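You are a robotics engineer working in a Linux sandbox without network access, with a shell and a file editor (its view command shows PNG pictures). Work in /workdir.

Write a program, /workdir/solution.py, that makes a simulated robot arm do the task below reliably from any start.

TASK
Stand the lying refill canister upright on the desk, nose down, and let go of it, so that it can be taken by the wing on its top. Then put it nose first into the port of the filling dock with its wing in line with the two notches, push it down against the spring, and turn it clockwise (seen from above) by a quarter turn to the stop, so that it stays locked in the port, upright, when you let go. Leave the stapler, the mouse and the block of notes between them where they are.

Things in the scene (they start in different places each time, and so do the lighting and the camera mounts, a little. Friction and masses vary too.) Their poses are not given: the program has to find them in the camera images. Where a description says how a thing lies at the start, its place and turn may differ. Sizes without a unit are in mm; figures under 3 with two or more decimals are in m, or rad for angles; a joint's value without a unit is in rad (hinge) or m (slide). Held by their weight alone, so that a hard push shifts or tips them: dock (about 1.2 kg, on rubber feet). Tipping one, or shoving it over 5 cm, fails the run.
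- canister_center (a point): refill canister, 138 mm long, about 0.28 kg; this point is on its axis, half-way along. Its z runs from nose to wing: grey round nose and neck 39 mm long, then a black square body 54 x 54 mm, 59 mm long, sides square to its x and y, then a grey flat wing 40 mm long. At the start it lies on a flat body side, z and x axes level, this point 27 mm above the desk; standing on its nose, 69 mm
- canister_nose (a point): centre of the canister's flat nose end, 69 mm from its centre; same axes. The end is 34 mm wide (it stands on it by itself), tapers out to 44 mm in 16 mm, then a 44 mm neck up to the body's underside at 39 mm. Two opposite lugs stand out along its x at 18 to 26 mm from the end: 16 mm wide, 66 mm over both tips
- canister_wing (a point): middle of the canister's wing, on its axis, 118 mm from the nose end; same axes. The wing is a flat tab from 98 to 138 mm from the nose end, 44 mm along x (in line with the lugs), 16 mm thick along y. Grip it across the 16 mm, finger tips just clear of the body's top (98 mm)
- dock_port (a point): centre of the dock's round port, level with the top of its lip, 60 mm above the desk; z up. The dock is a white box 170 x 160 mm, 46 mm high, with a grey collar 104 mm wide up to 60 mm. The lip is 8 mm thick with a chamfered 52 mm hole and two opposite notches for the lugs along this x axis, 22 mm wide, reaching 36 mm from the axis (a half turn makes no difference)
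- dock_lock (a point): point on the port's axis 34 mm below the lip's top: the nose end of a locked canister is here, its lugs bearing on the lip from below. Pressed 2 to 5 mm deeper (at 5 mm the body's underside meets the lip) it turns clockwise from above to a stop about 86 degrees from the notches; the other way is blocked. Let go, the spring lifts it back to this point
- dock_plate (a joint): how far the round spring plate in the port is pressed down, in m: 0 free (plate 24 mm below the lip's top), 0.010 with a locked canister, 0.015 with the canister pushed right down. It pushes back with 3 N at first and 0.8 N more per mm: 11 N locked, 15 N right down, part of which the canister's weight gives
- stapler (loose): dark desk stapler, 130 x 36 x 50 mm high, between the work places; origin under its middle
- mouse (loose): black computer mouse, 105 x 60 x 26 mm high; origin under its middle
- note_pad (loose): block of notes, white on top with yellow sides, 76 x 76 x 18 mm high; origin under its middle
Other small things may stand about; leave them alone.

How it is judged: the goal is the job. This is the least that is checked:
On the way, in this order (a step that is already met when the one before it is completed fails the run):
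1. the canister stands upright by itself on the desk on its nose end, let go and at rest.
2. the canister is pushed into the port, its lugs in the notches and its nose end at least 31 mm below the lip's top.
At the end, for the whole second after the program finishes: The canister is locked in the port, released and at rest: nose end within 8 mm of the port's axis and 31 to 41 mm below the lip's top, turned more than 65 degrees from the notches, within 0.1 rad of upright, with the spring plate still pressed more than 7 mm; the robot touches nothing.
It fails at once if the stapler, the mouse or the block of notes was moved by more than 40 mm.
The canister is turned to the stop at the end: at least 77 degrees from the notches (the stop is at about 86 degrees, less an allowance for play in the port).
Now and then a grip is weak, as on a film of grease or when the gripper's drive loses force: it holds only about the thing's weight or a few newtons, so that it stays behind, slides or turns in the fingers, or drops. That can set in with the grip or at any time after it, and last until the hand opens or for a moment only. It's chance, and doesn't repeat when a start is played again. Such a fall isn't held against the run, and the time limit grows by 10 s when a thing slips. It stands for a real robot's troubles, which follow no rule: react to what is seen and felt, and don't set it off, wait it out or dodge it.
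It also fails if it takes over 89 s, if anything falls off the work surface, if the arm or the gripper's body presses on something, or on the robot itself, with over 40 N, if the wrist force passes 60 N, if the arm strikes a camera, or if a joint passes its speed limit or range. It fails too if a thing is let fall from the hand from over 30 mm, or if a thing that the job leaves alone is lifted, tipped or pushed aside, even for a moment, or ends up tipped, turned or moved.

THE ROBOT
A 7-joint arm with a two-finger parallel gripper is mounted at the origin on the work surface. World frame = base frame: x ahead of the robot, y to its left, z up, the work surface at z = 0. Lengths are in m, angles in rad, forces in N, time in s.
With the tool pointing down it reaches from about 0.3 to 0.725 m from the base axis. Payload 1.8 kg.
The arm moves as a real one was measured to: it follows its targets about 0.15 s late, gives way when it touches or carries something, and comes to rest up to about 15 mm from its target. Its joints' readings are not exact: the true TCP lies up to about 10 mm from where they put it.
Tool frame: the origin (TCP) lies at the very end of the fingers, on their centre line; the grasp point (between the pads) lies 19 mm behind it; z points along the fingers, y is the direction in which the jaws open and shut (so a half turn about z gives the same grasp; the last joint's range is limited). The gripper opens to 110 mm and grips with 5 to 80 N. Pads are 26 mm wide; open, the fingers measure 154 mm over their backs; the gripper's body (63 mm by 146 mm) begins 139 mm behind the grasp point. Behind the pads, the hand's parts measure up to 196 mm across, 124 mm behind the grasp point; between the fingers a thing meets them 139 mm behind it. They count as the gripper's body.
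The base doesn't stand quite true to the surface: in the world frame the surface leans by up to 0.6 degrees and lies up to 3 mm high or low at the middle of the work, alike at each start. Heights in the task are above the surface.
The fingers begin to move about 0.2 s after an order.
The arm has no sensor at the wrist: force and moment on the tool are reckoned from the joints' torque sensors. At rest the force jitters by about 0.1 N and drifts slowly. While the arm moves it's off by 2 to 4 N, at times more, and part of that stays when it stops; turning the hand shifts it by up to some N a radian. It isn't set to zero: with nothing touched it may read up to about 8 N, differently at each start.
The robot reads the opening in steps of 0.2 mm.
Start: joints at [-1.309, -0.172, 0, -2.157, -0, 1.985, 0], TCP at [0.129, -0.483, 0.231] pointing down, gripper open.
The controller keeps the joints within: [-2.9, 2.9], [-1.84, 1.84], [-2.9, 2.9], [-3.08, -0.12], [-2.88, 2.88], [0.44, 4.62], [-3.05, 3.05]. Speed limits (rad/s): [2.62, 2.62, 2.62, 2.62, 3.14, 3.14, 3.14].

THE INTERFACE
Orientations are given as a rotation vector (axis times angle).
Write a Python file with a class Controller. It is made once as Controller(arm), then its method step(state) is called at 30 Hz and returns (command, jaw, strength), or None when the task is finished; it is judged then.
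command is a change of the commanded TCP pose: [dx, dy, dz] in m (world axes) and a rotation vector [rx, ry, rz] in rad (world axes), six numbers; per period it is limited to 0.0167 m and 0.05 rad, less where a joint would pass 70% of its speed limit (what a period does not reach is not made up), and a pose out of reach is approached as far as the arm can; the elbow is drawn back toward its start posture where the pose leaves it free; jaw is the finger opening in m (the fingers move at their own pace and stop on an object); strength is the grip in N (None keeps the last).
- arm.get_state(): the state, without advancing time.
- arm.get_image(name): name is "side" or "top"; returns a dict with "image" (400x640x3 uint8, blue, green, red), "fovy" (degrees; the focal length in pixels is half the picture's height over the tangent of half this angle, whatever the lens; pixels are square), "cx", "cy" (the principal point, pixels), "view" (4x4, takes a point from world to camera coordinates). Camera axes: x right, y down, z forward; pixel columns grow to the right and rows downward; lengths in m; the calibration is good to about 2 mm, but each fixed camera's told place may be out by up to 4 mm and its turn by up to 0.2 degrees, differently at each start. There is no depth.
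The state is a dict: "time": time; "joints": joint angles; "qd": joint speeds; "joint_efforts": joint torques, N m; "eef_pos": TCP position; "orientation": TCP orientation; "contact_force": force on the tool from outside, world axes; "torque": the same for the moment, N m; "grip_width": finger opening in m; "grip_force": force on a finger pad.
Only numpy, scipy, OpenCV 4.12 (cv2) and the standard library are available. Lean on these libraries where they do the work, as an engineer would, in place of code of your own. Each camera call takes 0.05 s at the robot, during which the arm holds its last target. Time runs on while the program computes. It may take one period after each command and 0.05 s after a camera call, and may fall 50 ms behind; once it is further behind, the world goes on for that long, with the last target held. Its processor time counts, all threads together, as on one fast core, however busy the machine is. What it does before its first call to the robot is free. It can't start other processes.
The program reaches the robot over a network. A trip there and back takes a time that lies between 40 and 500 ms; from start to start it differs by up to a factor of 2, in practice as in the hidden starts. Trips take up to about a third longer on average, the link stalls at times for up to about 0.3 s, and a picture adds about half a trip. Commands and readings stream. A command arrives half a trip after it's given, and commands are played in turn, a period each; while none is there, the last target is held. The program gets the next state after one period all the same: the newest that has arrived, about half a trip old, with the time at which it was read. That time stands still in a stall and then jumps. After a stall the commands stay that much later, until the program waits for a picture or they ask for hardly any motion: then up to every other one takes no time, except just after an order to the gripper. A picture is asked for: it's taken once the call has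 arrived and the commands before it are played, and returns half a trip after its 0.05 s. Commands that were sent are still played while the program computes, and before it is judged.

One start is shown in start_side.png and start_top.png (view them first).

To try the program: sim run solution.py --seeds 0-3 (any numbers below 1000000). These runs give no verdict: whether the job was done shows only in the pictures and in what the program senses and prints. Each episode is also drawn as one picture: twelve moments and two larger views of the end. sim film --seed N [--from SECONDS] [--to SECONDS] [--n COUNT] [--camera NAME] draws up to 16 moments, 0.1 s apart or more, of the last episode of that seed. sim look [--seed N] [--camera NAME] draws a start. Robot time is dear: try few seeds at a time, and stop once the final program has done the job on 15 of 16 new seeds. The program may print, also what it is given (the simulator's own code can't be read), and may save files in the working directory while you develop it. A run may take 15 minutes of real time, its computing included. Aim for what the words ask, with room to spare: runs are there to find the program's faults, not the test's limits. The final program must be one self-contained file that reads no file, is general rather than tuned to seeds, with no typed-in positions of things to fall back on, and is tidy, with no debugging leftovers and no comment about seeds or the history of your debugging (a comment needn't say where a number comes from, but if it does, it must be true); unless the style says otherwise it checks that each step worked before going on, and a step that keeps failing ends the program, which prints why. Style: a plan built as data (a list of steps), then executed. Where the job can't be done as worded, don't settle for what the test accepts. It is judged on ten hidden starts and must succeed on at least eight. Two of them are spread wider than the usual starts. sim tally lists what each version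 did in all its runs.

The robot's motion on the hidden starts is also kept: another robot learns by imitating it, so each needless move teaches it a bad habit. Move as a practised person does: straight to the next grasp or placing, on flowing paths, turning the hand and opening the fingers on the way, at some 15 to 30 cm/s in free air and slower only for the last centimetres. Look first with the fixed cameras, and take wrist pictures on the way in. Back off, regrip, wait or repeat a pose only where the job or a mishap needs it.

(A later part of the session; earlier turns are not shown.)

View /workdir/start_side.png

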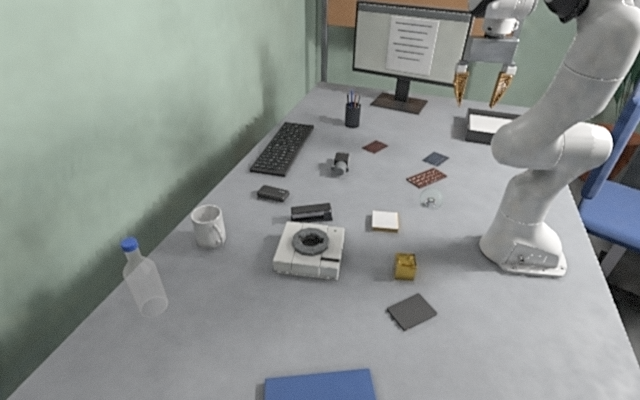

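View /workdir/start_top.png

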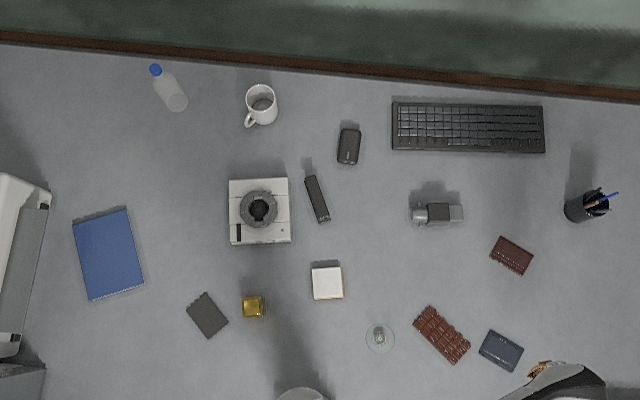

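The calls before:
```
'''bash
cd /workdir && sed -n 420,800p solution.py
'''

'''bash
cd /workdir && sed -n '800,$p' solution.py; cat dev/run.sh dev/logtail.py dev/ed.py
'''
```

```text
        offset = (np.array(where) - border) / zoom
        if best < 0.7 or np.abs(offset).max() >= reach:
            return None
        miss = offset @ self.R[:2] * (self.R[2] @ (place - self.eye)) / self.f
        return miss, np.interp(best, (0.7, 0.85, 0.92), (0.01, 0.003, 0.0015))

    def clear(self, shape, pose, points):
        """Which points of a shape are hidden neither by itself nor by a blocker."""
        hidden = shape.hides(points, pose.inv().apply(self.eye))
        for other, place in self.blockers:
            if other is not shape:
                back = place.inv()
                hidden |= other.hides((back @ pose).apply(points), back.apply(self.eye))
        return ~hidden

    def edges(self, shape, pose):
        """Visible edge points: place, pixel, outward normal in the picture and expected tone."""
        eye = pose.inv().apply(self.eye)
        front = [np.sum(n * (eye - shape.points), axis=1) > 0 for n in (shape.n1, shape.n2)]
        outline = front[0] ^ front[1]
        index = np.flatnonzero(outline | (front[0] & front[1] & ~shape.smooth))
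        index = index[self.clear(shape, pose, shape.points[index])]
        local, corner = shape.points[index], (shape.n1 + shape.n2)[index]
        grazing = unit(np.cross(shape.along[index], eye - local))
        grazing *= np.sign(np.sum(grazing * corner, axis=1, keepdims=True))
        outward = np.where(outline[index, None], grazing, unit(corner))
        local = local + shape.radius[index] * (outward - corner)
        points = pose.apply(local)
        pixels = self.project(points)
        along = self.project(pose.apply(local + 1e-4 * shape.along[index])) - pixels
        out = self.project(pose.apply(local + 1e-4 * outward)) - pixels
        normals = unit(along[:, ::-1] * [1, -1])
        normals *= np.where(np.sum(normals * out, axis=1) < 0, -1, 1)[:, None]
        return points, pixels, normals, shape.tone[index] * outline[index]

    def contrast(self, pixels, normals, tone):
        """Slope across and along the expected edges, and whether uncovered, at pixels (points, trials, 2)."""
        g = self.sample(pixels)
        across = g[..., 0] * normals[:, :1] + g[..., 1] * normals[:, 1:]
        along = g[..., 0] * normals[:, 1:] - g[..., 1] * normals[:, :1]
        tone = tone[:, None]
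        return np.where(tone == 0, np.abs(across), -tone * across), np.abs(along), g[..., 2]

    def match(self, shape, pose, slides=NO_SLIDE):
        """Mean support (at most 1) for the shape's visible edges, for each slide of the pose."""
        _, pixels, normals, tone = self.edges(shape, pose)
        if not len(pixels):
            return np.zeros(len(slides))
        offsets = self.project(pose.p + slides) - self.project(pose.p)
        across, along, uncovered = self.contrast(pixels[:, None] + offsets, normals, tone)
        support = uncovered * (across - along) / (np.abs(across) + along + 0.02)
        return support.sum(0) / np.maximum(uncovered.sum(0), 70)

    def likeness(self, pose, slides=NO_SLIDE):
        """How much each slide of a pose looks like the canister: its edges, and grey against black."""
        score = self.match(CANISTER, pose, slides)
        eye = pose.inv().apply(self.eye)
        skin = SKIN[np.sum(SKIN[:, 3:6] * unit(eye - SKIN[:, :3]), axis=1) > 0.45]
        skin = skin[self.clear(CANISTER, pose, skin[:, :3])]
        if not len(skin):
            return score
        offsets = self.project(pose.p + slides) - self.project(pose.p)
        seen = self.sample(self.project(pose.apply(skin[:, :3]))[:, None] + offsets)
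        weight = seen[..., 2] / np.maximum(seen[..., 2].sum(0), 1e-6)
        grey, bright = (v - np.sum(weight * v, axis=0) for v in (skin[:, 6:], seen[..., 3]))
        spread = (np.sum(weight * grey ** 2, axis=0) + 0.005) * (np.sum(weight * bright ** 2, axis=0) + 0.03 ** 2)
        return score + 0.3 * np.sum(weight * grey * bright, axis=0) / np.sqrt(spread)

    def shown(self, pose):
        """The share of the canister's edges that the robot leaves uncovered."""
        pixels = self.edges(CANISTER, pose)[1]
        return float(self.sample(pixels[None])[..., 2].mean()) if len(pixels) else 0.0


def refine(views, shape, pose, spread=ON_DESK, reaches=(1.5, 1.2, 1.0, 0.8, 0.8)):
    """Pull a pose onto the pictures' edges; `spread` is how far each of its six parts may be out."""
    start = pose
    for reach in reaches:
        H = np.diag(1 / spread ** 2)
        b = H @ pose.twist_to(start)
        steps = np.linspace(-2 * reach, 2 * reach, 25)
        for view in views:
            points, pixels, normals, tone = view.edges(shape, pose)
            if not len(points):
                continue
            line = pixels[:, None] + steps[:, None] * normals[:, None]
            across, along, uncovered = view.contrast(line, normals, tone)
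            peak = (across[:, 1:-1] > across[:, :-2]) & (across[:, 1:-1] >= across[:, 2:])
            strength = uncovered * np.maximum(across - along, 0)
            merit = (strength / (strength + 0.04) * np.exp(-0.5 * (steps / reach) ** 2))[:, 1:-1] * peak
            rows, best = np.arange(len(points)), merit.argmax(1)
            left, mid, right = (across[rows, best + k] for k in range(3))
            finer = np.clip(0.5 * (right - left) / np.maximum(2 * mid - left - right, 1e-9), -1, 1)
            miss = steps[best + 1] + finer * (steps[1] - steps[0])
            slope = np.stack([np.sum((view.project(points + 1e-5 * a) - pixels) * normals, axis=1)
                              for a in (X, Y, Z)], axis=1) / 1e-5
            J = np.c_[slope, np.cross(points - pose.p, slope)]
            weighted = J.T * merit[rows, best]
            H += weighted @ J
            b += weighted @ miss
        pose = pose.moved(np.linalg.solve(H, b))
    return pose


def best_fit(views, trials, slides, spread=ON_DESK):
    """The likeliest of some canister poses and their slides, refined: (likeness, pose).

    A view counts for less the less it shows of the canister.
    """
    scores = np.array([[view.likeness(trial, slides) for view in views] for trial in trials])
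    weights = [(view.shown(trials[0]) * max(best, 0)) ** 2 + 1e-4 for view, best in zip(views, scores.max((0, 2)))]
    scores = np.average(scores, axis=1, weights=weights)
    k, j = np.unravel_index(scores.argmax(), scores.shape)
    useful = [view for view, weight in zip(views, weights) if weight > 0.2 * max(weights)]
    pose = refine(useful, CANISTER, trials[k].shifted(slides[j]), spread)
    return np.average([view.likeness(pose)[0] for view in views], weights=weights), pose


def yawed(pose, degrees):
    return [pose.turned(Z, angle) for angle in np.radians(degrees)]


def match_dock(view, trials, slides):
    scores = np.array([view.match(DOCK, trial, slides) for trial in trials])
    k, j = np.unravel_index(scores.argmax(), scores.shape)
    return trials[k].shifted(slides[j])


def find_dock(top):
    """The port's pose (x along the notches) in the top view, and the support for it."""
    step = 0.004
    x, y = np.meshgrid(np.arange(0.15, 0.9, step), np.arange(-0.7, 0.7, step), indexing="ij")
    places = np.dstack([x, y, np.full_like(x, LIP_HEIGHT)])
    plan = cv2.GaussianBlur(top.sample(top.project(places - 0.007 * Z))[..., 3], (0, 0), 1.2)
    ring = np.exp(2j * np.pi * np.arange(16) / 16)
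    box, collar, hole = (np.sort([np.roll(plan, (round(d.real), round(d.imag)), (0, 1))
                                  for d in ring * radius / step], axis=0) for radius in (0.067, 0.043, 0.012))
    response = np.minimum(box[4] - collar[-4], collar[3] - hole[-4])
    peaks = (response == ndimage.maximum_filter(response, 15)) & (np.abs(np.hypot(x, y) - 0.55) < 0.28)
    notches = np.array(list(product((-.032, -.029, .029, .032), (-.005, 0, .005), (-.004,))))
    fits = []
    for place in places[peaks][np.argsort(-response[peaks])[:3]]:
        pose = match_dock(top, yawed(Pose(place, np.eye(3)), range(0, 90, 5)), grid(0.008, 0.004))
        pose = refine([top], DOCK, pose, reaches=(2.5, 1.5))
        pose = min(yawed(pose, (0, 90)), key=lambda t: top.sample(top.project(t.apply(notches))[None])[..., 3].sum())
        pose = refine([top], DOCK, pose, reaches=(2.5, 1.8, 1.2, 0.8))
        fits.append((top.match(DOCK, pose)[0], pose))
    return max(fits, key=lambda fit: fit[0])


def find_canister(views, rests, count=6):
    """Search the work area in the given ways of resting: (likeness, pose in each view), best first."""
    top, side = views
    darkness, rough = [view.darkness() for view in views], []
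    tile = grid(0.058, 0.004)
    for rest, middle in product(rests, grid(0.84, 0.12)):
        places = middle + tile
        keep = (np.abs(np.linalg.norm(places, axis=1) - 0.54) < 0.25) & (places[:, 0] > 0.2)
        if not keep.any():
            continue
        for view, dark in zip(views, darkness):
            keep &= view.sample(view.project(places + rest.p + 0.02 * Z)[None], dark)[0] < 0.85
        if keep.sum() < 4:
            continue
        trials = yawed(rest.shifted(middle), range(0, 180, 12))
        scores = np.array([top.likeness(trial, tile[keep]) for trial in trials])
        k, j = np.unravel_index(scores.argmax(), scores.shape)
        pose = trials[k].shifted(tile[keep][j])
        rough.append((scores[k, j] + side.likeness(pose, grid(0.012, 0.004)).max(), pose))
    fits = []
    for (_, pose), turn in product(sorted(rough, key=lambda fit: -fit[0])[:count], (0, 180)):
        from_top = best_fit([top], yawed(pose, turn + np.arange(-6, 7, 3)), grid(0.004, 0.002))
        from_side = best_fit([side], [from_top[1]], grid(0.014, 0.002))
        fits.append(((from_top[0] + from_side[0]) / 2, from_top[1], from_side[1]))
    return sorted(fits, key=lambda fit: -fit[0])


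# -------------------------------------------------------------------- motion

Leg = namedtuple("Leg", "pose speed opening", defaults=(FAST, None))


class Hand:
    """Leads the soft, late arm along a wanted pose and keeps what it senses."""
    GAIN = 1.8      # of the trim that removes what error is left, 1/s
    BLEND = 15      # periods over which corners and changes of speed are rounded

    def __init__(self, state):
        self.bias = np.zeros(3)                 # scene place minus the arm's own reading
        self.log = deque(maxlen=24)
        self.sense(state)
        self.wanted = self.trimmed = self.sent = self.reading
        self.trail = deque([self.wanted] * 11, maxlen=11)
        self.trim = np.zeros(6)
        self.servo = np.ones(6)                 # which of the pose's six parts are trimmed
        self.drag = np.zeros(7)                 # each joint's direction of travel, -1 to 1
        self.load, self.felt_load = 0.0, 0.0    # weight in the fingers, and the same eased in
        self.opening = self.width
        self.usual_force = self.force

    def sense(self, state):
        self.fresh = not self.log or state["time"] > self.time
        self.time, self.q, self.width = state["time"], np.array(state["joints"]), state["grip_width"]
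        self.squeeze, self.torque = state["grip_force"], np.array(state["torque"])
        self.reading = Pose(state["eef_pos"], rot(state["orientation"], 1))
        if self.fresh:
            self.log.append(np.r_[self.time, self.reading.p, state["contact_force"], self.width])
        self.force = np.array(self.log)[-2:, 4:7].mean(0)

    @property
    def pose(self):
        return self.reading.shifted(self.bias)

    @property
    def goal(self):
        return self.wanted.shifted(self.bias)

    @goal.setter
    def goal(self, pose):
        self.wanted = pose.shifted(-self.bias)

    def recent(self, seconds):
        log = np.array(self.log)
        return log[log[:, 0] >= self.time - seconds - 1e-3]

    def velocity(self):
        log = self.recent(0.14)
        return (log[-1, 1:4] - log[0, 1:4]) / max(log[-1, 0] - log[0, 0], DT)

    def command(self):
        """The next change of the commanded pose: the wanted pose, its trim, and a lead for friction and load."""
        if self.fresh:
            self.trim += DT * self.servo * self.trim_rate()
            self.usual_force = self.usual_force + 0.03 * self.servo[2] * np.clip(self.force - self.usual_force, -4, 4)
        self.trail.append(self.wanted)
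        trimmed = self.wanted.moved(self.trim)
        ahead = self.q + joint_motion(self.q[None], self.reading.twist_to(self.sent)[None], 0.2)[0]
        (dq,), (J,) = joint_motion(ahead, self.trimmed.twist_to(trimmed)[None], DT)
        self.trimmed = trimmed
        if self.servo.any():
            self.drag = np.clip(self.drag + np.clip(dq / 0.004, -0.4, 0.4), -1, 1)
        self.felt_load += 0.3 * (self.load - self.felt_load)
        lead = spring_lead(J, trimmed, FRICTION * self.drag + J[2] * self.felt_load)
        change = self.sent.twist_to(trimmed.moved(lead))
        dq = joint_motion(ahead, change[None], DT)[0][0]
        change /= max(1, np.linalg.norm(change[:3]) / 0.016, np.linalg.norm(change[3:]) / 0.048,
                      np.abs(dq / Q_SPEED).max() / (0.6 * DT))
        self.sent = self.sent.moved(change)
        return change

    def trim_rate(self):
        """Lag along the path is not counted as an error, and little is trimmed at speed."""
        scale = np.array([1, 1, 1, .25, .25, .25])
        turns = Rot.from_matrix([pose.R @ self.reading.R.T for pose in self.trail]).as_rotvec()
        errors = np.c_[[pose.p - self.reading.p for pose in self.trail], turns]
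        speed = np.linalg.norm(np.diff(errors, axis=0) * scale, axis=1).max() / DT
        share = np.linspace(0, 1, 5)[:, None, None]
        errors = (share * errors[1:-5] + (1 - share) * errors[:-6]).reshape(-1, 6)
        error = errors[np.linalg.norm(errors * scale, axis=1).argmin()]
        return self.GAIN / (1 + (speed / 0.12) ** 2) * np.clip(error, -0.01 / scale, 0.01 / scale)

    def adopt(self):
        """Take the present pose as the wanted one, without changing the command."""
        self.wanted = self.reading
        self.trim = self.wanted.twist_to(self.trimmed)
        self.trail.extend([self.wanted] * self.trail.maxlen)

    def wait(self, seconds, until=lambda: False):
        for _ in range(round(seconds / DT)):
            if until():
                return
            yield

    def settle(self, distance=0.004, seconds=0.8):
        def there():
            error = self.reading.twist_to(self.wanted)
            return (np.linalg.norm(error[:3]) < distance and np.linalg.norm(error[3:]) < 0.03
                    and np.linalg.norm(self.velocity()) < 0.02)
        yield from self.wait(seconds, there)

    def travel(self, legs, watch=lambda leg: False):
        """One flowing move through the legs; returns True if `watch(leg number)` cut it short."""
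        self.servo = np.ones(6)
        poses, times = [self.goal], [0.0]
        for leg in legs:
            twist = poses[-1].twist_to(leg.pose)
            seconds = max(np.linalg.norm(twist[:3]) / leg.speed, np.linalg.norm(twist[3:]) / TURN_RATE, DT)
            poses.append(leg.pose)
            times.append(times[-1] + seconds)
        pad = self.BLEND // 2
        clock = np.clip(np.arange(-pad + 1, times[-1] / DT + pad + 1) * DT, 0, times[-1])
        places = np.array([np.interp(clock, times, axis) for axis in np.array([pose.p for pose in poses]).T]).T
        quats = Slerp(times, Rot.from_matrix([pose.R for pose in poses]))(clock).as_quat()
        quats[1:] *= np.cumprod(np.sign(np.sum(quats[1:] * quats[:-1], axis=1)))[:, None]
        window = np.hanning(self.BLEND + 2)[1:-1]
        path = ndimage.convolve1d(np.c_[places, quats], window / window.sum(), axis=0, mode="nearest")
        bump = max(BUMP_FORCE, np.linalg.norm(self.force - self.usual_force) + 6)
        for moment, row in zip(clock, path):
            number = min(np.searchsorted(times, moment, side="right"), len(legs)) - 1
            if legs[number].opening is not None:
                self.opening = legs[number].opening
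            self.goal = Pose(row[:3], Rot.from_quat(row[3:]).as_matrix())
            yield
            yield from self.wait(1.0, self.in_touch)
            if watch(number):
                return True
            if np.linalg.norm(self.force - self.usual_force) > bump:
                yield from self.relax()
                raise Mishap("the hand bumped into something")
        return False

    def glide(self, end, seconds):
        """A short move in contact, unguarded and untrimmed."""
        start = self.goal
        for phase in np.linspace(0, np.pi, round(seconds / DT) + 1)[1:]:
            self.goal = start.towards(end, 0.5 - 0.5 * np.cos(phase))
            yield

    def in_touch(self):
        """Readings are arriving, or the arm is too fast to be stopped short for them."""
        return self.fresh or np.linalg.norm(self.trail[-1].p - self.trail[-2].p) > 1.5 * SLOW * DT

    def pressed(self):
        """Whether a downward move has met something."""
        rise = self.force[2] - self.recent(0.7)[:, 6].min()
        return rise > 12 or (rise > 4.5 and self.velocity()[2] > -0.35 * SLOW)

    def relax(self, back=np.zeros(3)):
        """Stop pressing: bring the command back to where the hand is."""
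        self.servo = np.zeros(6)
        start, trim, drag = self.wanted, self.trim, self.drag
        for share in (0.4, 0.75, 1.0):
            self.wanted = start.towards(Pose(self.reading.p + back, self.reading.R), share)
            self.trim, self.drag = (1 - share) * trim, (1 - share) * drag
            yield
        self.trail.extend([self.wanted] * self.trail.maxlen)

    def halt(self):
        """Run out a move that was broken off."""
        twist = self.trail[-2].twist_to(self.trail[-1])
        if np.linalg.norm(twist[:3]) > 0.002 or np.linalg.norm(twist[3:]) > 0.01:
            for share in (0.8, 0.6, 0.4, 0.2):
                self.wanted = self.wanted.moved(share * twist)
                yield

    def close(self):
        before, self.opening = self.width, 0.0
        yield from self.wait(1.0, lambda: self.width < before - 0.003)
        self.servo = np.zeros(6)
        yield from self.wait(0.8, lambda: self.fresh and np.ptp(self.recent(0.11)[:, 7]) < 0.001)
        self.adopt()

    def open(self, opening):
        self.opening, self.servo, self.load = opening, np.zeros(6), 0.0
        yield from self.wait(1.2, lambda: self.width > opening - 0.015)


# ------------------------------------------------------------------- the job

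Step = namedtuple("Step", "name action")

LOOK = [Step("find the dock and the canister", "survey")]
TAKE_BODY = [Step("take the lying canister by its body", "take_body")]
LAY_ROUND = [Step("lay it the other way", "lay_round")]
STAND_UP = [Step("stand it on its nose", "stand_up"),
            Step("let go of the standing canister", "let_go")]
TAKE_WING = [Step("take it by the wing", "take_wing")]
CARRY = [Step("carry it over the port", "carry")]
LOCK = [Step("push it into the port", "insert"),
        Step("turn it to the stop", "turn"),
        Step("let go of the locked canister", "leave")]
RECOVER = [Step("free the hand", "free_hand"),
           Step("find the canister again", "search")]
PLANS = {"lying awkwardly": TAKE_BODY + LAY_ROUND,
         "lying": TAKE_BODY + STAND_UP + TAKE_WING + CARRY + LOCK,
         "standing": TAKE_WING + CARRY + LOCK,
         "in the port": TAKE_WING + LOCK}


class Controller:
    def __init__(self, arm):
```

```text
    def __init__(self, arm):
        self.arm = arm
        self.hand = None
        self.plan = deque(LOOK)
        self.job = self.execute()
        self.dock = self.canister = None
        self.held = None                        # the canister's pose in the tool frame
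        self.grasp = self.target = None         # the grasp on its body, and the pose it is set down in
        self.stand = None                       # a free place for it to stand on the desk
        self.anchors = []                       # (place, shift that makes the side camera agree there)
        self.bias_spread = np.eye(3) * 0.007 ** 2
        self.last_views = {}
        self.free_force = None                  # what the force reads with the canister hanging free

    def step(self, state):
        if self.hand is None:
            self.hand = Hand(state)
        self.hand.sense(state)
        if next(self.job, "finished") == "finished":
            return None
        return self.hand.command(), self.hand.opening, GRIP

    def execute(self):
        failures = Counter()
        while self.plan:
            step = self.plan.popleft()
            try:
                yield from getattr(self, step.action)()
                self.say(f"done: {step.name}")
            except Mishap as mishap:
                failures[step] += 1
                self.say(f"could not {step.name}: {mishap}")
                yield from self.hand.halt()
                if failures[step] >= MAX_TRIES:
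                    self.say("giving up: this step keeps failing")
                    return
                self.plan = deque(LOOK if step in LOOK else RECOVER)
        self.say("the canister is locked in the port")

    def say(self, text):
        print(f"{self.hand.time:5.1f} s  {text}")

    # ---- seeing

    def look(self, place, names=("top", "side")):
        """Pictures for a place, each with the hand's reading as it was taken."""
        hand, views = self.hand, []
        for name in names:
            shot = self.arm.get_image(name)
            hand.sense(self.arm.get_state())
            hand.trail.extend([hand.wanted] * 4)
            view = View(shot)
            view.reading = hand.reading
            if name == "side" and self.anchors:
                view.eye += min(self.anchors, key=lambda anchor: np.linalg.norm(anchor[0] - place))[1]
            view.cover(robot_parts(hand.pose, hand.width, hand.q), place)
            view.blockers = [(DOCK, self.dock)] if self.dock else []
            views.append(view)
            self.last_views[name] = view
        return views

    def open_cameras(self, canister):
        """The cameras from which the arm does not hide a canister, or else the one it hides it least from."""
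        parts, shown = robot_parts(self.hand.pose, self.hand.width, self.hand.q), {}
        for name, view in self.last_views.items():
            view.cover(parts, canister.p)
            shown[name] = view.shown(canister)
        return [name for name in shown if shown[name] >= min(0.5, max(shown.values()))]

    def sight_hand(self, views, canister, drift=(0.003, 0.003, 0.002)):
        """Update the arm's bias from the fingers' place in each view (a Kalman step per view)."""
        self.bias_spread += np.diag(np.square(drift))
        found = False
        for view in views:
            tool = view.reading.shifted(self.hand.bias)
            place = tool.apply([0, 0, -0.06])
            solids = [(canister.apply(hull), False) for hull in CANISTER.hulls[:2]]
            sighting = view.find_fingers(robot_parts(tool, self.hand.width, self.hand.q) + solids, place)
            if sighting:
                miss, doubt = sighting
                ray = unit(place - view.eye)
                noise = doubt ** 2 * np.eye(3) + np.outer(ray, ray)
                gain = self.bias_spread @ np.linalg.inv(self.bias_spread + noise)
                self.hand.bias = self.hand.bias + gain @ miss
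                self.bias_spread -= gain @ self.bias_spread
                found = True
        return found

    def carried(self):
        return self.hand.pose @ self.held

    def hold(self, canister):
        """Note how a canister sits in the shut fingers: midway between them and square to the pads."""
        held = self.hand.pose.inv() @ canister
        across = held.R[:, np.abs(held.R[1, :2]).argmax()]
        across = across * np.sign(across[1])
        self.held = Pose(held.p * [1, 0, 1], rot(np.cross(across, Y), 1) @ held.R)
        self.hand.load = WEIGHT

    def in_port(self, depth, turn=0.0):
        """The canister's pose on the port's axis, turned clockwise from the notches."""
        return self.dock.shifted((HALF_LENGTH - depth) * Z).turned(Z, -turn)

    def depth(self, canister):
        return self.dock.p[2] - canister.apply(-HALF_LENGTH * Z)[2]

    def turn_of(self, canister):
        """Clockwise angle from the notches, between -45 and 135 degrees."""
        return wrap(heading(self.dock.R[:, 0]) - heading(canister.R[:, 0]) - np.pi / 4, np.pi) + np.pi / 4

    def is_in_port(self, canister):
        return np.linalg.norm(flat(canister.p - self.dock.p)) < 0.02 and self.depth(canister) > 0.01

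    def look_at_port(self):
        """A side picture in which the dock, which may have been nudged or twisted, is placed anew."""
        side, = self.look(self.in_port(0).p, ["side"])
        side.blockers.append((CANISTER, self.carried() if self.held else self.in_port(LOCKED)))
        if side.match(DOCK, self.dock)[0] < 0.35:
            dock = match_dock(side, yawed(self.dock, range(-78, 13, 3)), grid(0.012, 0.003))
            dock = refine([side], DOCK, dock)
            if side.match(DOCK, dock)[0] > max(0.25, side.match(DOCK, self.dock)[0] + 0.05):
                self.dock = dock
        side.blockers = [(DOCK, self.dock)]
        return side

    def sight_in_port(self, side, turns):
        """The best fit on the port's axis, at any depth and one of the turns: (likeness, pose)."""
        slides = (np.arange(-0.021, 0.022, 0.001)[:, None, None] * Z
                  + np.arange(-0.004, 0.005, 0.001)[:, None] * unit(flat(side.R[0]))).reshape(-1, 3)
        spread = np.array([.002, .002, .02, .02, .02, .2])
        rough = best_fit([side], [self.in_port(ON_PLATE, turn) for turn in turns], slides, spread)[1]
        return best_fit([side], yawed(rough, range(-8, 9, 2)), grid(0.002, 0.001, side.R[0], Z), spread)

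    def make_plan(self, canister):
        self.canister = canister
        if self.is_in_port(canister):
            state = "in the port"
        elif tilt(canister) < 0.3:
            state, self.stand = "standing", canister
        else:
            state = "lying" if self.choose_body_grasp() else "lying awkwardly"
        self.say(f"the canister is {state} at {canister.p.round(3)}")
        self.plan = deque(PLANS[state])

    def choose_body_grasp(self):
        """Choose the grasp on the lying canister and where to set it down; False if it cannot be stood up from there.

        The hand leans towards the wing, so that it leans about as far the other way once the canister stands.
        """
        canister = self.canister
        axis = canister.R[:, 2]
        across = canister.R[:, np.abs(canister.R[2, :2]).argmin()]
        up = np.cross(axis, across)
        up *= np.sign(up[2])
        clear_of_dock = np.linalg.norm(flat(canister.p - self.dock.p)) > 0.15
        spot = flat(canister.p if clear_of_dock or self.stand is None else self.stand.p)
        upright = Pose(spot + STANDING.p, righted(canister).R)
        lying = resting(Pose(spot + 0.035 * unit(flat(spot - self.dock.p)), canister.R))
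        stands = list(zip(range(-120, 121, 30), yawed(upright, range(-120, 121, 30))))
        tangent = wrap(heading(spot) + np.pi / 2 - heading(axis), np.pi)
        options, routes, extra = [], [], []
        for lean, side in product((-12, 22, 30, 38, 45, 52), (1, -1)):
            along = -np.cos(np.radians(lean)) * up - np.sin(np.radians(lean)) * axis
            grasp = tool_pose(canister.p + 0.003 * axis + 0.009 * up + PAD_OFFSET * along, along, side * across)
            way_in = sweep(self.hand.goal, self.above(grasp)) + [grasp]
            to_tool = canister.inv() @ grasp
            for yaw, target in stands if lean > 0 else [(0, lying.turned(Z, tangent))]:
                options.append((grasp, target))
                routes.append(way_in + [canister.towards(target, s) @ to_tool for s in (0.33, 0.67, 1)])
                extra.append(0.002 * (lean - 43) ** 2 + 0.014 * abs(yaw) + (3 + 9 * (abs(tangent) < 0.4)) * (lean < 0))
        self.grasp, self.target = options[self.easiest(routes, np.array(extra), steps=4)]
        self.stand = upright
        return tilt(self.target) < 0.3

    @staticmethod
    def above(grasp):
        return grasp.shifted(0.085 * Z - 0.02 * grasp.R[:, 2])

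    def easiest(self, routes, extra=0.0, steps=8):
        return int(np.argmin(route_costs(self.hand.q, self.hand.goal, routes, steps) + extra))

    def keep_hold(self, _=None):
        if self.hand.width < 0.006:
            self.canister, self.held = self.carried(), None
            raise Mishap("it slipped out of the fingers")
        return False

    # ---- steps

    def survey(self):
        yield
        self.anchors = []
        top, side = self.look(np.array([0.5, 0, 0]))
        support, dock = find_dock(top)
        if support < 0.35:
            raise Mishap("the dock is not to be seen")
        shift = flat(dock.p - refine([side], DOCK, match_dock(side, [dock], grid(0.027, 0.003))).p)
        side.eye = side.eye + shift
        self.dock = refine([top, side], DOCK, dock)
        self.anchors.append((self.dock.p, shift))
        fits = find_canister([top, side], [LYING])
        if not fits or fits[0][0] < GOOD_LIKENESS:
            raise Mishap("the canister is not to be seen")
        _, from_top, from_side = fits[0]
        side.eye = side.eye + flat(from_top.p - from_side.p)
        shift = shift + flat(from_top.p - from_side.p)
        self.anchors.append((from_top.p, shift))
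        self.hand.bias = shift * [0.5, 0.2, 0]
        self.make_plan(refine([top, side], CANISTER, from_top))

    def take_body(self):
        hand, grasp = self.hand, self.grasp
        legs = [Leg(pose, FAST, BODY_OPENING) for pose in sweep(hand.goal, self.above(grasp))]
        yield from self.reach(legs + [Leg(grasp.shifted(0.018 * Z), NEAR), Leg(grasp, 1.5 * SLOW)])
        yield from hand.close()
        if abs(hand.width - 2 * HALF_BODY) > 0.007:
            raise Mishap(f"the fingers shut to {hand.width * 1000:.0f} mm")
        self.hold(self.canister)

    def lay_round(self):
        """Lay the canister down again, turned so that the hand can lean over it."""
        yield from self.set_down(self.swing(self.target))
        seen = self.sight_set_down()
        self.canister, self.held = seen or resting(self.carried()), None
        if seen is None:
            raise Mishap("it did not land as it was held")
        yield from self.hand.open(BODY_OPENING)
        self.hand.adopt()
        self.make_plan(seen)

    def reach(self, legs):
        """Move the open hand to a grasp; meeting something just short of it ends the move there."""
        hand, grasp = self.hand, legs[-1].pose

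        def touched(leg):
            return leg >= len(legs) - 2 and hand.pose.p[2] < grasp.p[2] + 0.05 and hand.force[2] > hand.usual_force[2] + 8

        if (yield from hand.travel(legs, touched)):
            yield from hand.relax(0.003 * Z)
            if hand.pose.p[2] > grasp.p[2] + 0.012:
                raise Mishap("the fingers landed on something")
        yield from hand.settle(0.005, 0.6)

    def swing(self, target):
        """Legs that lift the held canister, turn it into a resting pose and stop just above that."""
        start, to_tool = self.hand.goal @ self.held, self.held.inv()
        share = np.linalg.norm(start.twist_to(target)[3:]) / (np.pi / 2)
        clear = LIP_HEIGHT + 0.01 if np.linalg.norm(flat(target.p - start.p)) > 0.03 else 0.0
        way = [(start.towards(target, s), z) for s, z in ((0.04, 0.03 * min(share + 0.4, 1)), (0.5, 0.036))]
        poses = [resting(pose).shifted((z + max(clear, lowest(start))) * Z) for pose, z in way]
        if clear:
            poses.append(target.shifted((clear + 0.02) * Z))
        return [Leg(pose @ to_tool, 1.5 * NEAR) for pose in (*poses, target.shifted(0.022 * Z))]

    def set_down(self, legs):
        """Follow the legs, then lower the hand until what it holds rests on something."""
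        hand, end = self.hand, legs[-1].pose
        legs = legs + [Leg(end.at_height(0.008), SLOW)]

        def landed(leg):
            self.keep_hold()
            return leg == len(legs) - 1 and hand.goal.p[2] < end.p[2] - 0.006 and hand.pressed()

        yield from hand.travel(legs, landed)
        hand.load = 0.0
        yield from hand.relax()
        yield from hand.wait(0.1)

    def sight_set_down(self):
        """How the canister rests in the fingers on the desk, or None if the pictures do not tell."""
        views = self.look(self.carried().p, self.open_cameras(self.carried()))
        self.sight_hand(views, self.carried())
        expected, jaw = self.carried(), self.hand.pose.R[:, 1]
        slides = (np.arange(-0.03, 0.031, 0.002)[:, None, None] * unit(flat(np.cross(jaw, Z)))
                  + np.arange(-0.006, 0.007, 0.002)[:, None] * flat(jaw)).reshape(-1, 3)
        fit = best_fit(views, [resting(expected)], slides, np.array([.01, .01, 1e-4, .01, .01, .01]))
        if fit[0] < 0.55 or abs(lowest(expected)) > 0.012:
            trials = [resting(expected.turned(jaw, a)) for a in np.radians(range(-104, 105, 8))]
            trials.sort(key=lambda trial: abs(trial.p[2] - expected.p[2]))
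            turned = best_fit(views, trials[:16], slides, np.array([.01, .01, 5e-4, .05, .05, .02]))
            if turned[0] > fit[0] + 0.08:
                fit = turned
        return fit[1] if fit[0] > FAIR_LIKENESS else None

    def stand_up(self):
        target = self.target
        for attempt in range(3):
            yield from self.set_down(self.swing(target))
            seen = self.sight_set_down()
            if seen is None and abs(lowest(self.carried())) > 0.015:
                raise Mishap("it did not land as it was held")
            self.canister = seen or resting(self.carried())
            self.hold(self.canister)
            if tilt(self.canister) < np.radians(9):
                return
            self.say(f"it has turned in the fingers and leans by {np.degrees(tilt(self.canister)):.0f} degrees")
            target = resting(righted(self.canister))
            if attempt or -(target @ self.held.inv()).R[2, 2] < np.cos(np.radians(66)):
                break
        if abs(tilt(self.canister) - np.pi / 2) > 0.3:
            axis = unit(np.cross(Z, self.canister.R[:, 2]))
            target = resting(self.canister.turned(axis, np.pi / 2 - tilt(self.canister)))
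            if -(target @ self.held.inv()).R[2, 2] > np.cos(np.radians(66)):
< truncated lines 304-355 >
...hand.goal, hover.p[2] + 0.02
        yield from hand.travel([Leg(start.at_height(max(start.p[2], high - 0.03)), 0.2),
                                Leg(start.towards(hover, 0.12).at_height(high)),
                                Leg(start.towards(hover, 0.92).at_height(high)),
                                Leg(hover, NEAR)], self.keep_hold)
        hand.servo[2] = 0
        yield from hand.settle(0.02, 0.4)
        self.keep_hold()
        self.sight_over_port()

    def sight_over_port(self):
        """Find the held canister against the dock. Its height is known from where it stood on the desk."""
        hand = self.hand
        side = self.look_at_port()
        if self.sight_hand([side], self.carried(), (0.006, 0.006, 0.0005)):
            expected, pads = self.carried(), hand.pose.apply(-0.015 * Z)
            along_wing, jaw = hand.pose.R[:, 0], hand.pose.R[:, 1]
            slides = grid(0.012, 0.0015, along_wing, Z)
            slides, spread = np.r_[slides, slides - 0.022 * Z], np.array([.002, .002, .004, .005, .005, .005])
            score, seen = best_fit([side], [expected], slides, spread)
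            if score < 0.5:
                trials = [Pose(pads, rot(jaw, a)) @ expected.shifted(-pads) for a in np.radians(range(-30, 31, 6))]
                turned = best_fit([side], trials, slides, spread)
                if turned[0] > score + 0.12:
                    score, seen = turned
            slip = expected.twist_to(seen)
            if score > FAIR_LIKENESS and (slip[2] < -0.010 or abs(slip[3:] @ jaw) > np.radians(8)):
                self.say(f"it has slid {-slip[2] * 1000:.0f} mm and turned "
                         f"{np.degrees(slip[3:] @ jaw):.0f} degrees in the fingers")
                self.hold(seen)
            elif score > FAIR_LIKENESS:
                self.hold(expected.shifted((along_wing @ side.R[0]) ** 2 * (slip[:3] @ along_wing) * along_wing))
        self.align(side)

    def align(self, side):
        """Correct the arm's bias so that the held canister is where a side picture shows it."""
        expected = self.carried()
        spread = np.array([.01, .01, 1e-4, .005, .005, .005])
        score, seen = best_fit([side], [expected], grid(0.03, 0.002), spread)
        if score < FAIR_LIKENESS / 2:
            raise Mishap("it is not to be seen in the fingers")
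        self.hand.bias = self.hand.bias + flat(seen.p - expected.p)

    def press_in(self, aim):
        """Bring the canister onto an aim in the port's mouth and push until it goes no further."""
        hand = self.hand
        start = hand.goal @ self.held
        height, speed, blocked, free = start.p[2], 0.0, 0, deque([hand.force], maxlen=10)
        for tick in range(150):
            self.keep_hold()
            now = self.carried()
            depth, off = self.depth(now), np.linalg.norm(flat(now.apply(-HALF_LENGTH * Z) - aim.p))
            if depth < -0.005 or tick == 0:
                free.append(hand.force)
                self.free_force = np.median(free, axis=0)
            push = hand.force[2] - self.free_force[2]
            guided = push > 5 or (depth > LUGS_ON_LIP - 0.003 and tick > 15)
            hand.servo = np.array([0, 0, 0, 1, 1, 0] if guided else [1, 1, 0, 1, 1, 1])
            wanted = np.clip(0.004 * (PRESS_FORCE + 3 - push), 0, 1.25 * SLOW)
            if tick < 40 and not guided:
                wanted *= np.interp(off, (0.002, 0.008), (1, 0.4)) if depth > -0.012 else 1
            speed += np.clip(wanted * hand.fresh - speed, -0.03, 0.008)
            height -= speed * DT
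            share = 0.5 - 0.5 * np.cos(np.pi * min((tick + 1) / 8, 1))
            hand.goal = start.towards(aim, share).at_height(height) @ self.held.inv()
            yield
            limit = PRESS_FORCE if depth > ON_PLATE - 0.002 else 11
            blocked = blocked + 1 if push > limit and hand.velocity()[2] > -0.008 else 0
            if blocked > 1 or push > PRESS_FORCE + 8:
                return

    def insert(self):
        hand = self.hand
        canister = hand.goal @ self.held
        under_lip = self.depth(canister) > ON_PLATE + 0.004
        for dx, dy, yaw in ((0, 0, 0), (0, 0, 0), (0, 2.5, 0), (0, -2.5, 0), (2.5, 0, 3), (-2.5, 0, -3)):
            turn = self.turn_of(canister)
            aim = Pose(self.dock.apply([dx / 1000, dy / 1000, 0]), righted(canister).R)
            yield from self.press_in(aim.turned(Z, 0 if under_lip else turn + np.radians(yaw)))
            side = self.look_at_port()
            felt = self.depth(self.carried())
            score, seen = self.sight_in_port(side, [self.turn_of(self.carried())])
            if felt > ON_PLATE + 0.004 and (score < FAIR_LIKENESS or self.depth(seen) > 0.029):
                return
            on_lugs = felt > 0.011 and self.depth(seen) > 0.011
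            self.say(f"it is caught on the lip by its {'lugs' if on_lugs else 'nose'}")
            depth = LUGS_ON_LIP if on_lugs else np.clip(felt, 0, 0.003)
            self.held = hand.pose.inv() @ self.carried().shifted((felt - depth) * Z)
            self.align(side)
            canister = self.carried()
            yield from hand.relax()
            yield from hand.travel([Leg(hand.goal.shifted(0.012 * Z), 2 * SLOW)], self.keep_hold)
        raise Mishap("it does not go in")

    def turn(self):
        """Turn about the port's axis, pressing on: gently until the lugs are under the lip, and into the stop.

        The torque reading drifts as the hand turns, so only its rise over the last 15 degrees counts.
        """
        hand = self.hand
        hand.servo = np.zeros(6)
        start, first = hand.goal, self.turn_of(self.carried())
        pivot = self.carried().p
        angle, rate, felt = 0.0, 0.0, [(np.degrees(first), hand.torque[2])] * 3
        while first + angle < STOP_ANGLE + 0.4:
            self.keep_hold()
            if hand.width > 0.019:
                raise Mishap("the wing has forced the fingers apart")
            wanted = np.clip(min(0.3 + 2.2 * angle, 3.0 * (STOP_ANGLE + 0.1 - first - angle)), 0.25, TURN_RATE)
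            rate += np.clip(wanted * hand.fresh - rate, -0.3, 0.12)
            angle += rate * DT
            start = start.shifted(np.clip(hand.force[2] - self.free_force[2] - PRESS_FORCE, -4, 4) * 0.0008 * DT * Z)
            hand.goal = Pose(pivot, rot(Z, -angle)) @ start.shifted(-pivot)
            yield
            reached = np.degrees(self.turn_of(self.carried()))
            felt.append((reached, hand.torque[2]))
            angles, torques = np.array(felt).T
            smooth = ndimage.uniform_filter1d(torques, 3, mode="nearest")
            rise = smooth[-2] - smooth[angles > reached - 15].min()
            if reached > 92 or rise > np.interp(reached, (81, 85), (BLOCKED_TORQUE, STOP_TORQUE)):
                break
        reached = np.degrees(self.turn_of(self.carried()))
        self.say(f"turned by {reached:.0f} degrees")
        if reached < 81:
            raise Mishap("it is blocked short of the stop")

    def ease_off(self):
        """Stop twisting the canister in the port and let the spring lift it: to the lip, or out of the notches."""
        hand, canister = self.hand, self.carried()
        hand.servo = np.zeros(6)
        if self.depth(canister) > ON_PLATE and self.turn_of(canister) < np.radians(30):
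            back = canister.turned(Z, self.turn_of(canister)) @ self.held.inv()
            yield from hand.glide(back.at_height(hand.goal.p[2] + 0.008), 0.4)
            yield from hand.wait(0.2)
            yield from hand.glide(back.shifted(min(self.depth(canister) - ON_PLATE, 0.015) * Z), 0.5)
            yield from hand.wait(0.2)
        else:
            start, end = hand.goal, hand.pose
            yield from hand.glide(start.turned(Z, start.twist_to(end)[5]).at_height(end.p[2] + 0.004), 0.27)

    def leave(self):
        hand = self.hand
        yield from self.ease_off()
        self.canister, self.held = self.carried(), None
        yield from hand.open(WING_OPENING)
        hand.adopt()
        yield from hand.travel([Leg(hand.goal.shifted(0.07 * Z), 0.2)])
        side = self.look_at_port()
        score, seen = self.sight_in_port(side, np.radians(range(-6, 174, 12)))
        self.say(f"seen {self.depth(seen) * 1000:.0f} mm deep, turned by {np.degrees(self.turn_of(seen)):.0f} degrees")
        if score > FAIR_LIKENESS and (self.depth(seen) < LOCKED - 0.006 or self.turn_of(seen) < np.radians(65)):
            raise Mishap("it has not stayed locked")
        if score < FAIR_LIKENESS / 2:
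            raise Mishap("it is not to be seen in the port")

    def free_hand(self):
        """Put down whatever is still held, open the fingers and rise clear."""
        hand = self.hand
        if self.held and hand.width > 0.006:
            canister = self.carried()
            if self.is_in_port(canister):
                yield from self.ease_off()
            elif np.linalg.norm(flat(canister.p - self.dock.p)) < 0.17:
                yield from self.set_down(self.swing(Pose(self.stand.p, righted(canister).R)))
            elif lowest(canister) > 0.012:
                yield from self.set_down([Leg(hand.goal.shifted(-max(lowest(canister) - 0.03, 0) * Z), NEAR)])
            self.canister = self.carried()
        self.held = None
        yield from hand.open(max(hand.width, WING_OPENING if hand.width < 0.03 else BODY_OPENING))
        hand.adopt()
        height = max(self.canister.p[2], HALF_LENGTH) + HALF_LENGTH + 0.025
        if hand.goal.p[2] < height - 0.015:
            yield from hand.travel([Leg(hand.goal.at_height(height), 0.2)])

    def search(self):
        """Look where the canister was; if it is not plainly there, move the arm aside and search the desk."""
        hand, last = self.hand, self.canister
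        yield from hand.wait(0.3)
        if np.linalg.norm(flat(last.p - self.dock.p)) < 0.04:
            side = self.look_at_port()
            score, seen = self.sight_in_port(side, np.radians(range(-6, 174, 12)))
            if score > FAIR_LIKENESS and self.is_in_port(seen):
                self.sight_hand([side], seen)
                return self.make_plan(seen)
        elif hand.pose.p[2] > last.p[2] + 0.05:
            views = self.look(last.p)
            score, seen = best_fit(views, yawed(resting(last), range(-24, 25, 4)), grid(0.03, 0.002))
            flipped = best_fit(views, yawed(seen, [180]), grid(0.004, 0.002))[0]
            if score > GOOD_LIKENESS + 0.08 and (tilt(seen) < 0.3 or score > flipped + 0.03):
                self.sight_hand(views, seen)
                return self.make_plan(seen)
        bearing = max(heading(last.p) - 0.9, Q_REST[0])
        aside = rot(Z, bearing) @ [0.47, 0, 0.23]
        routes = [sweep(hand.goal, tool_pose(aside, -Z, rot(Z, a) @ Y)) for a in np.arange(8) * np.pi / 4]
        yield from hand.travel([Leg(pose, FAST, BODY_OPENING) for pose in routes[self.easiest(routes, steps=3)]])
        yield from hand.settle(0.01, 0.3)
        fits = find_canister(self.look(last.p), [LYING, ON_LUG, STANDING])
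        if not fits or fits[0][0] < GOOD_LIKENESS:
            raise Mishap("it is not to be seen")
        self.make_plan(fits[0][1])
#!/bin/bash
cd /workdir; cat solution.py dev/logtail.py $2 > dev/logged.py; sim run dev/logged.py --seeds $1 | tee data/last.txt
python3 - <<'P'
import re,os
for s,k in re.findall(r'seed (\d+):(?:(?!seed \d+:).)*?KEY (\w+)',open('/workdir/data/last.txt').read(),re.S):
    os.rename(f'/workdir/data/r{k}.pkl',f'/workdir/data/run{s}.pkl')
P

import pickle as _pk
_Base=Controller
class _Arm:
    def __init__(s,arm,c): s.a=arm;s.c=c
    def get_state(s):
        st=s.a.get_state()
        s.c.pics[-1]['st']=st
        return st
    def get_image(s,n):
        im=s.a.get_image(n);c=s.c
        if not c.pics or c.pics[-1]['n']!=len(c.L):
            c.pics.append(dict(n=len(c.L),tag=c.tag,st=None,bias=c.hand.bias.copy(),anchors=list(c.anchors),held=None if c.held is None else (c.held.p,c.held.R),dock=None if c.dock is None else (c.dock.p,c.dock.R),fits=[]))
        c.pics[-1][n]=im;return im
_ff=View.find_fingers
def _f2(s,*a):
    r=_ff(s,*a)
    if r: print('      fingers',(r[0]*1e3).round(1),'+-%.1f'%(r[1]*1e3))
    return r
_bf=best_fit
def best_fit(views,*a,**k):
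    r=_bf(views,*a,**k);_C.pics[-1]['fits'].append((r[0],r[1].p,r[1].R));return r
class Controller(_Base):
    def __init__(s,arm):
        global _C;_C=s
        s.pics=[];s.L=[];s.tag='survey';super().__init__(_Arm(arm,s))
        for st in {a for v in PLANS.values() for a in v}|set(RECOVER):
            def mk(n,f):
                def g():
                    s.tag=n;return f()
                return g
            setattr(s,st.action,mk(st.action,getattr(s,st.action)))
    def sight_hand(s,*a,**k):
        b=s.hand.bias.copy();r=super().sight_hand(*a,**k);print('      hand',r,(b*1e3).round(1),'->',(s.hand.bias*1e3).round(1));return r
    def align(s,*a):
        b=s.hand.bias.copy();super().align(*a);print('      align',(b*1e3).round(1),'->',(s.hand.bias*1e3).round(1),'score %.2f'%s.pics[-1]['fits'][-1][0],'held',(s.held.p*1e3).round(1))
    def sight_in_port(s,*a):
        r=super().sight_in_port(*a);print('      port %.2f depth %.1f turn %.1f'%(r[0],s.depth(r[1])*1e3,np.degrees(s.turn_of(r[1]))),'felt %.1f'%(s.depth(s.carried())*1e3) if s.held else '', 'dock',s.dock.p.round(4));return r
    def sight_set_down(s):
        r=super().sight_set_down();print('      down %.2f'%max(f[0] for f in s.pics[-1]['fits']),[n for n in('top','side') if n in s.pics[-1]],None if r is None else ((s.carried().twist_to(r)[:3]*1e3).round(1),np.degrees(tilt(r)).round(1)));return r
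    def dump(s):
        k='%08x'%(int(abs(s.pics[0]['top']['view'][0,3])*1e9));print('KEY',k)
        _pk.dump((s.L,s.pics),open('/workdir/data/r%s.pkl'%k,'wb'))
    def step(s,st):
        try: r=super().step(st)
        except Exception:
            import traceback;print(traceback.format_exc());r=None
        if r is not None and st['time']>88: r=None
        if r is None: s.dump();return None
        h=s.hand;c=s.carried() if s.held else None
        s.L.append(dict(st,tag=s.tag,wp=h.wanted.p,wR=h.wanted.R,trim=h.trim.copy(),sp=h.sent.p,sR=h.sent.R,bias=h.bias.copy(),jaw=h.opening,nose=None if c is None else c.apply(-HALF_LENGTH*Z)-s.dock.p,turn=None if c is None else s.turn_of(c)))
        return _inject(s,st,r)
def _inject(s,st,r): return r
import re
class Ed:
    def __init__(s): s.t=open('/workdir/solution.py').read()
    def rep(s,a,b):
        assert s.t.count(a)==1,(s.t.count(a),a);s.t=s.t.replace(a,b)
    def fn(s,name,new):
        m=list(re.finditer(r'^( *)def %s\('%name,s.t,re.M));assert len(m)==1,(name,len(m));m=m[0];ind=len(m.group(1))
        e=re.compile(r'\n+(?= {0,%d}\S)'%ind).search(s.t,m.end());end=e.start() if e else len(s.t.rstrip('\n'))
        s.t=s.t[:m.start()]+new.strip('\n')+s.t[end:]
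    def save(s): open('/workdir/solution.py','w').write(s.t)
```

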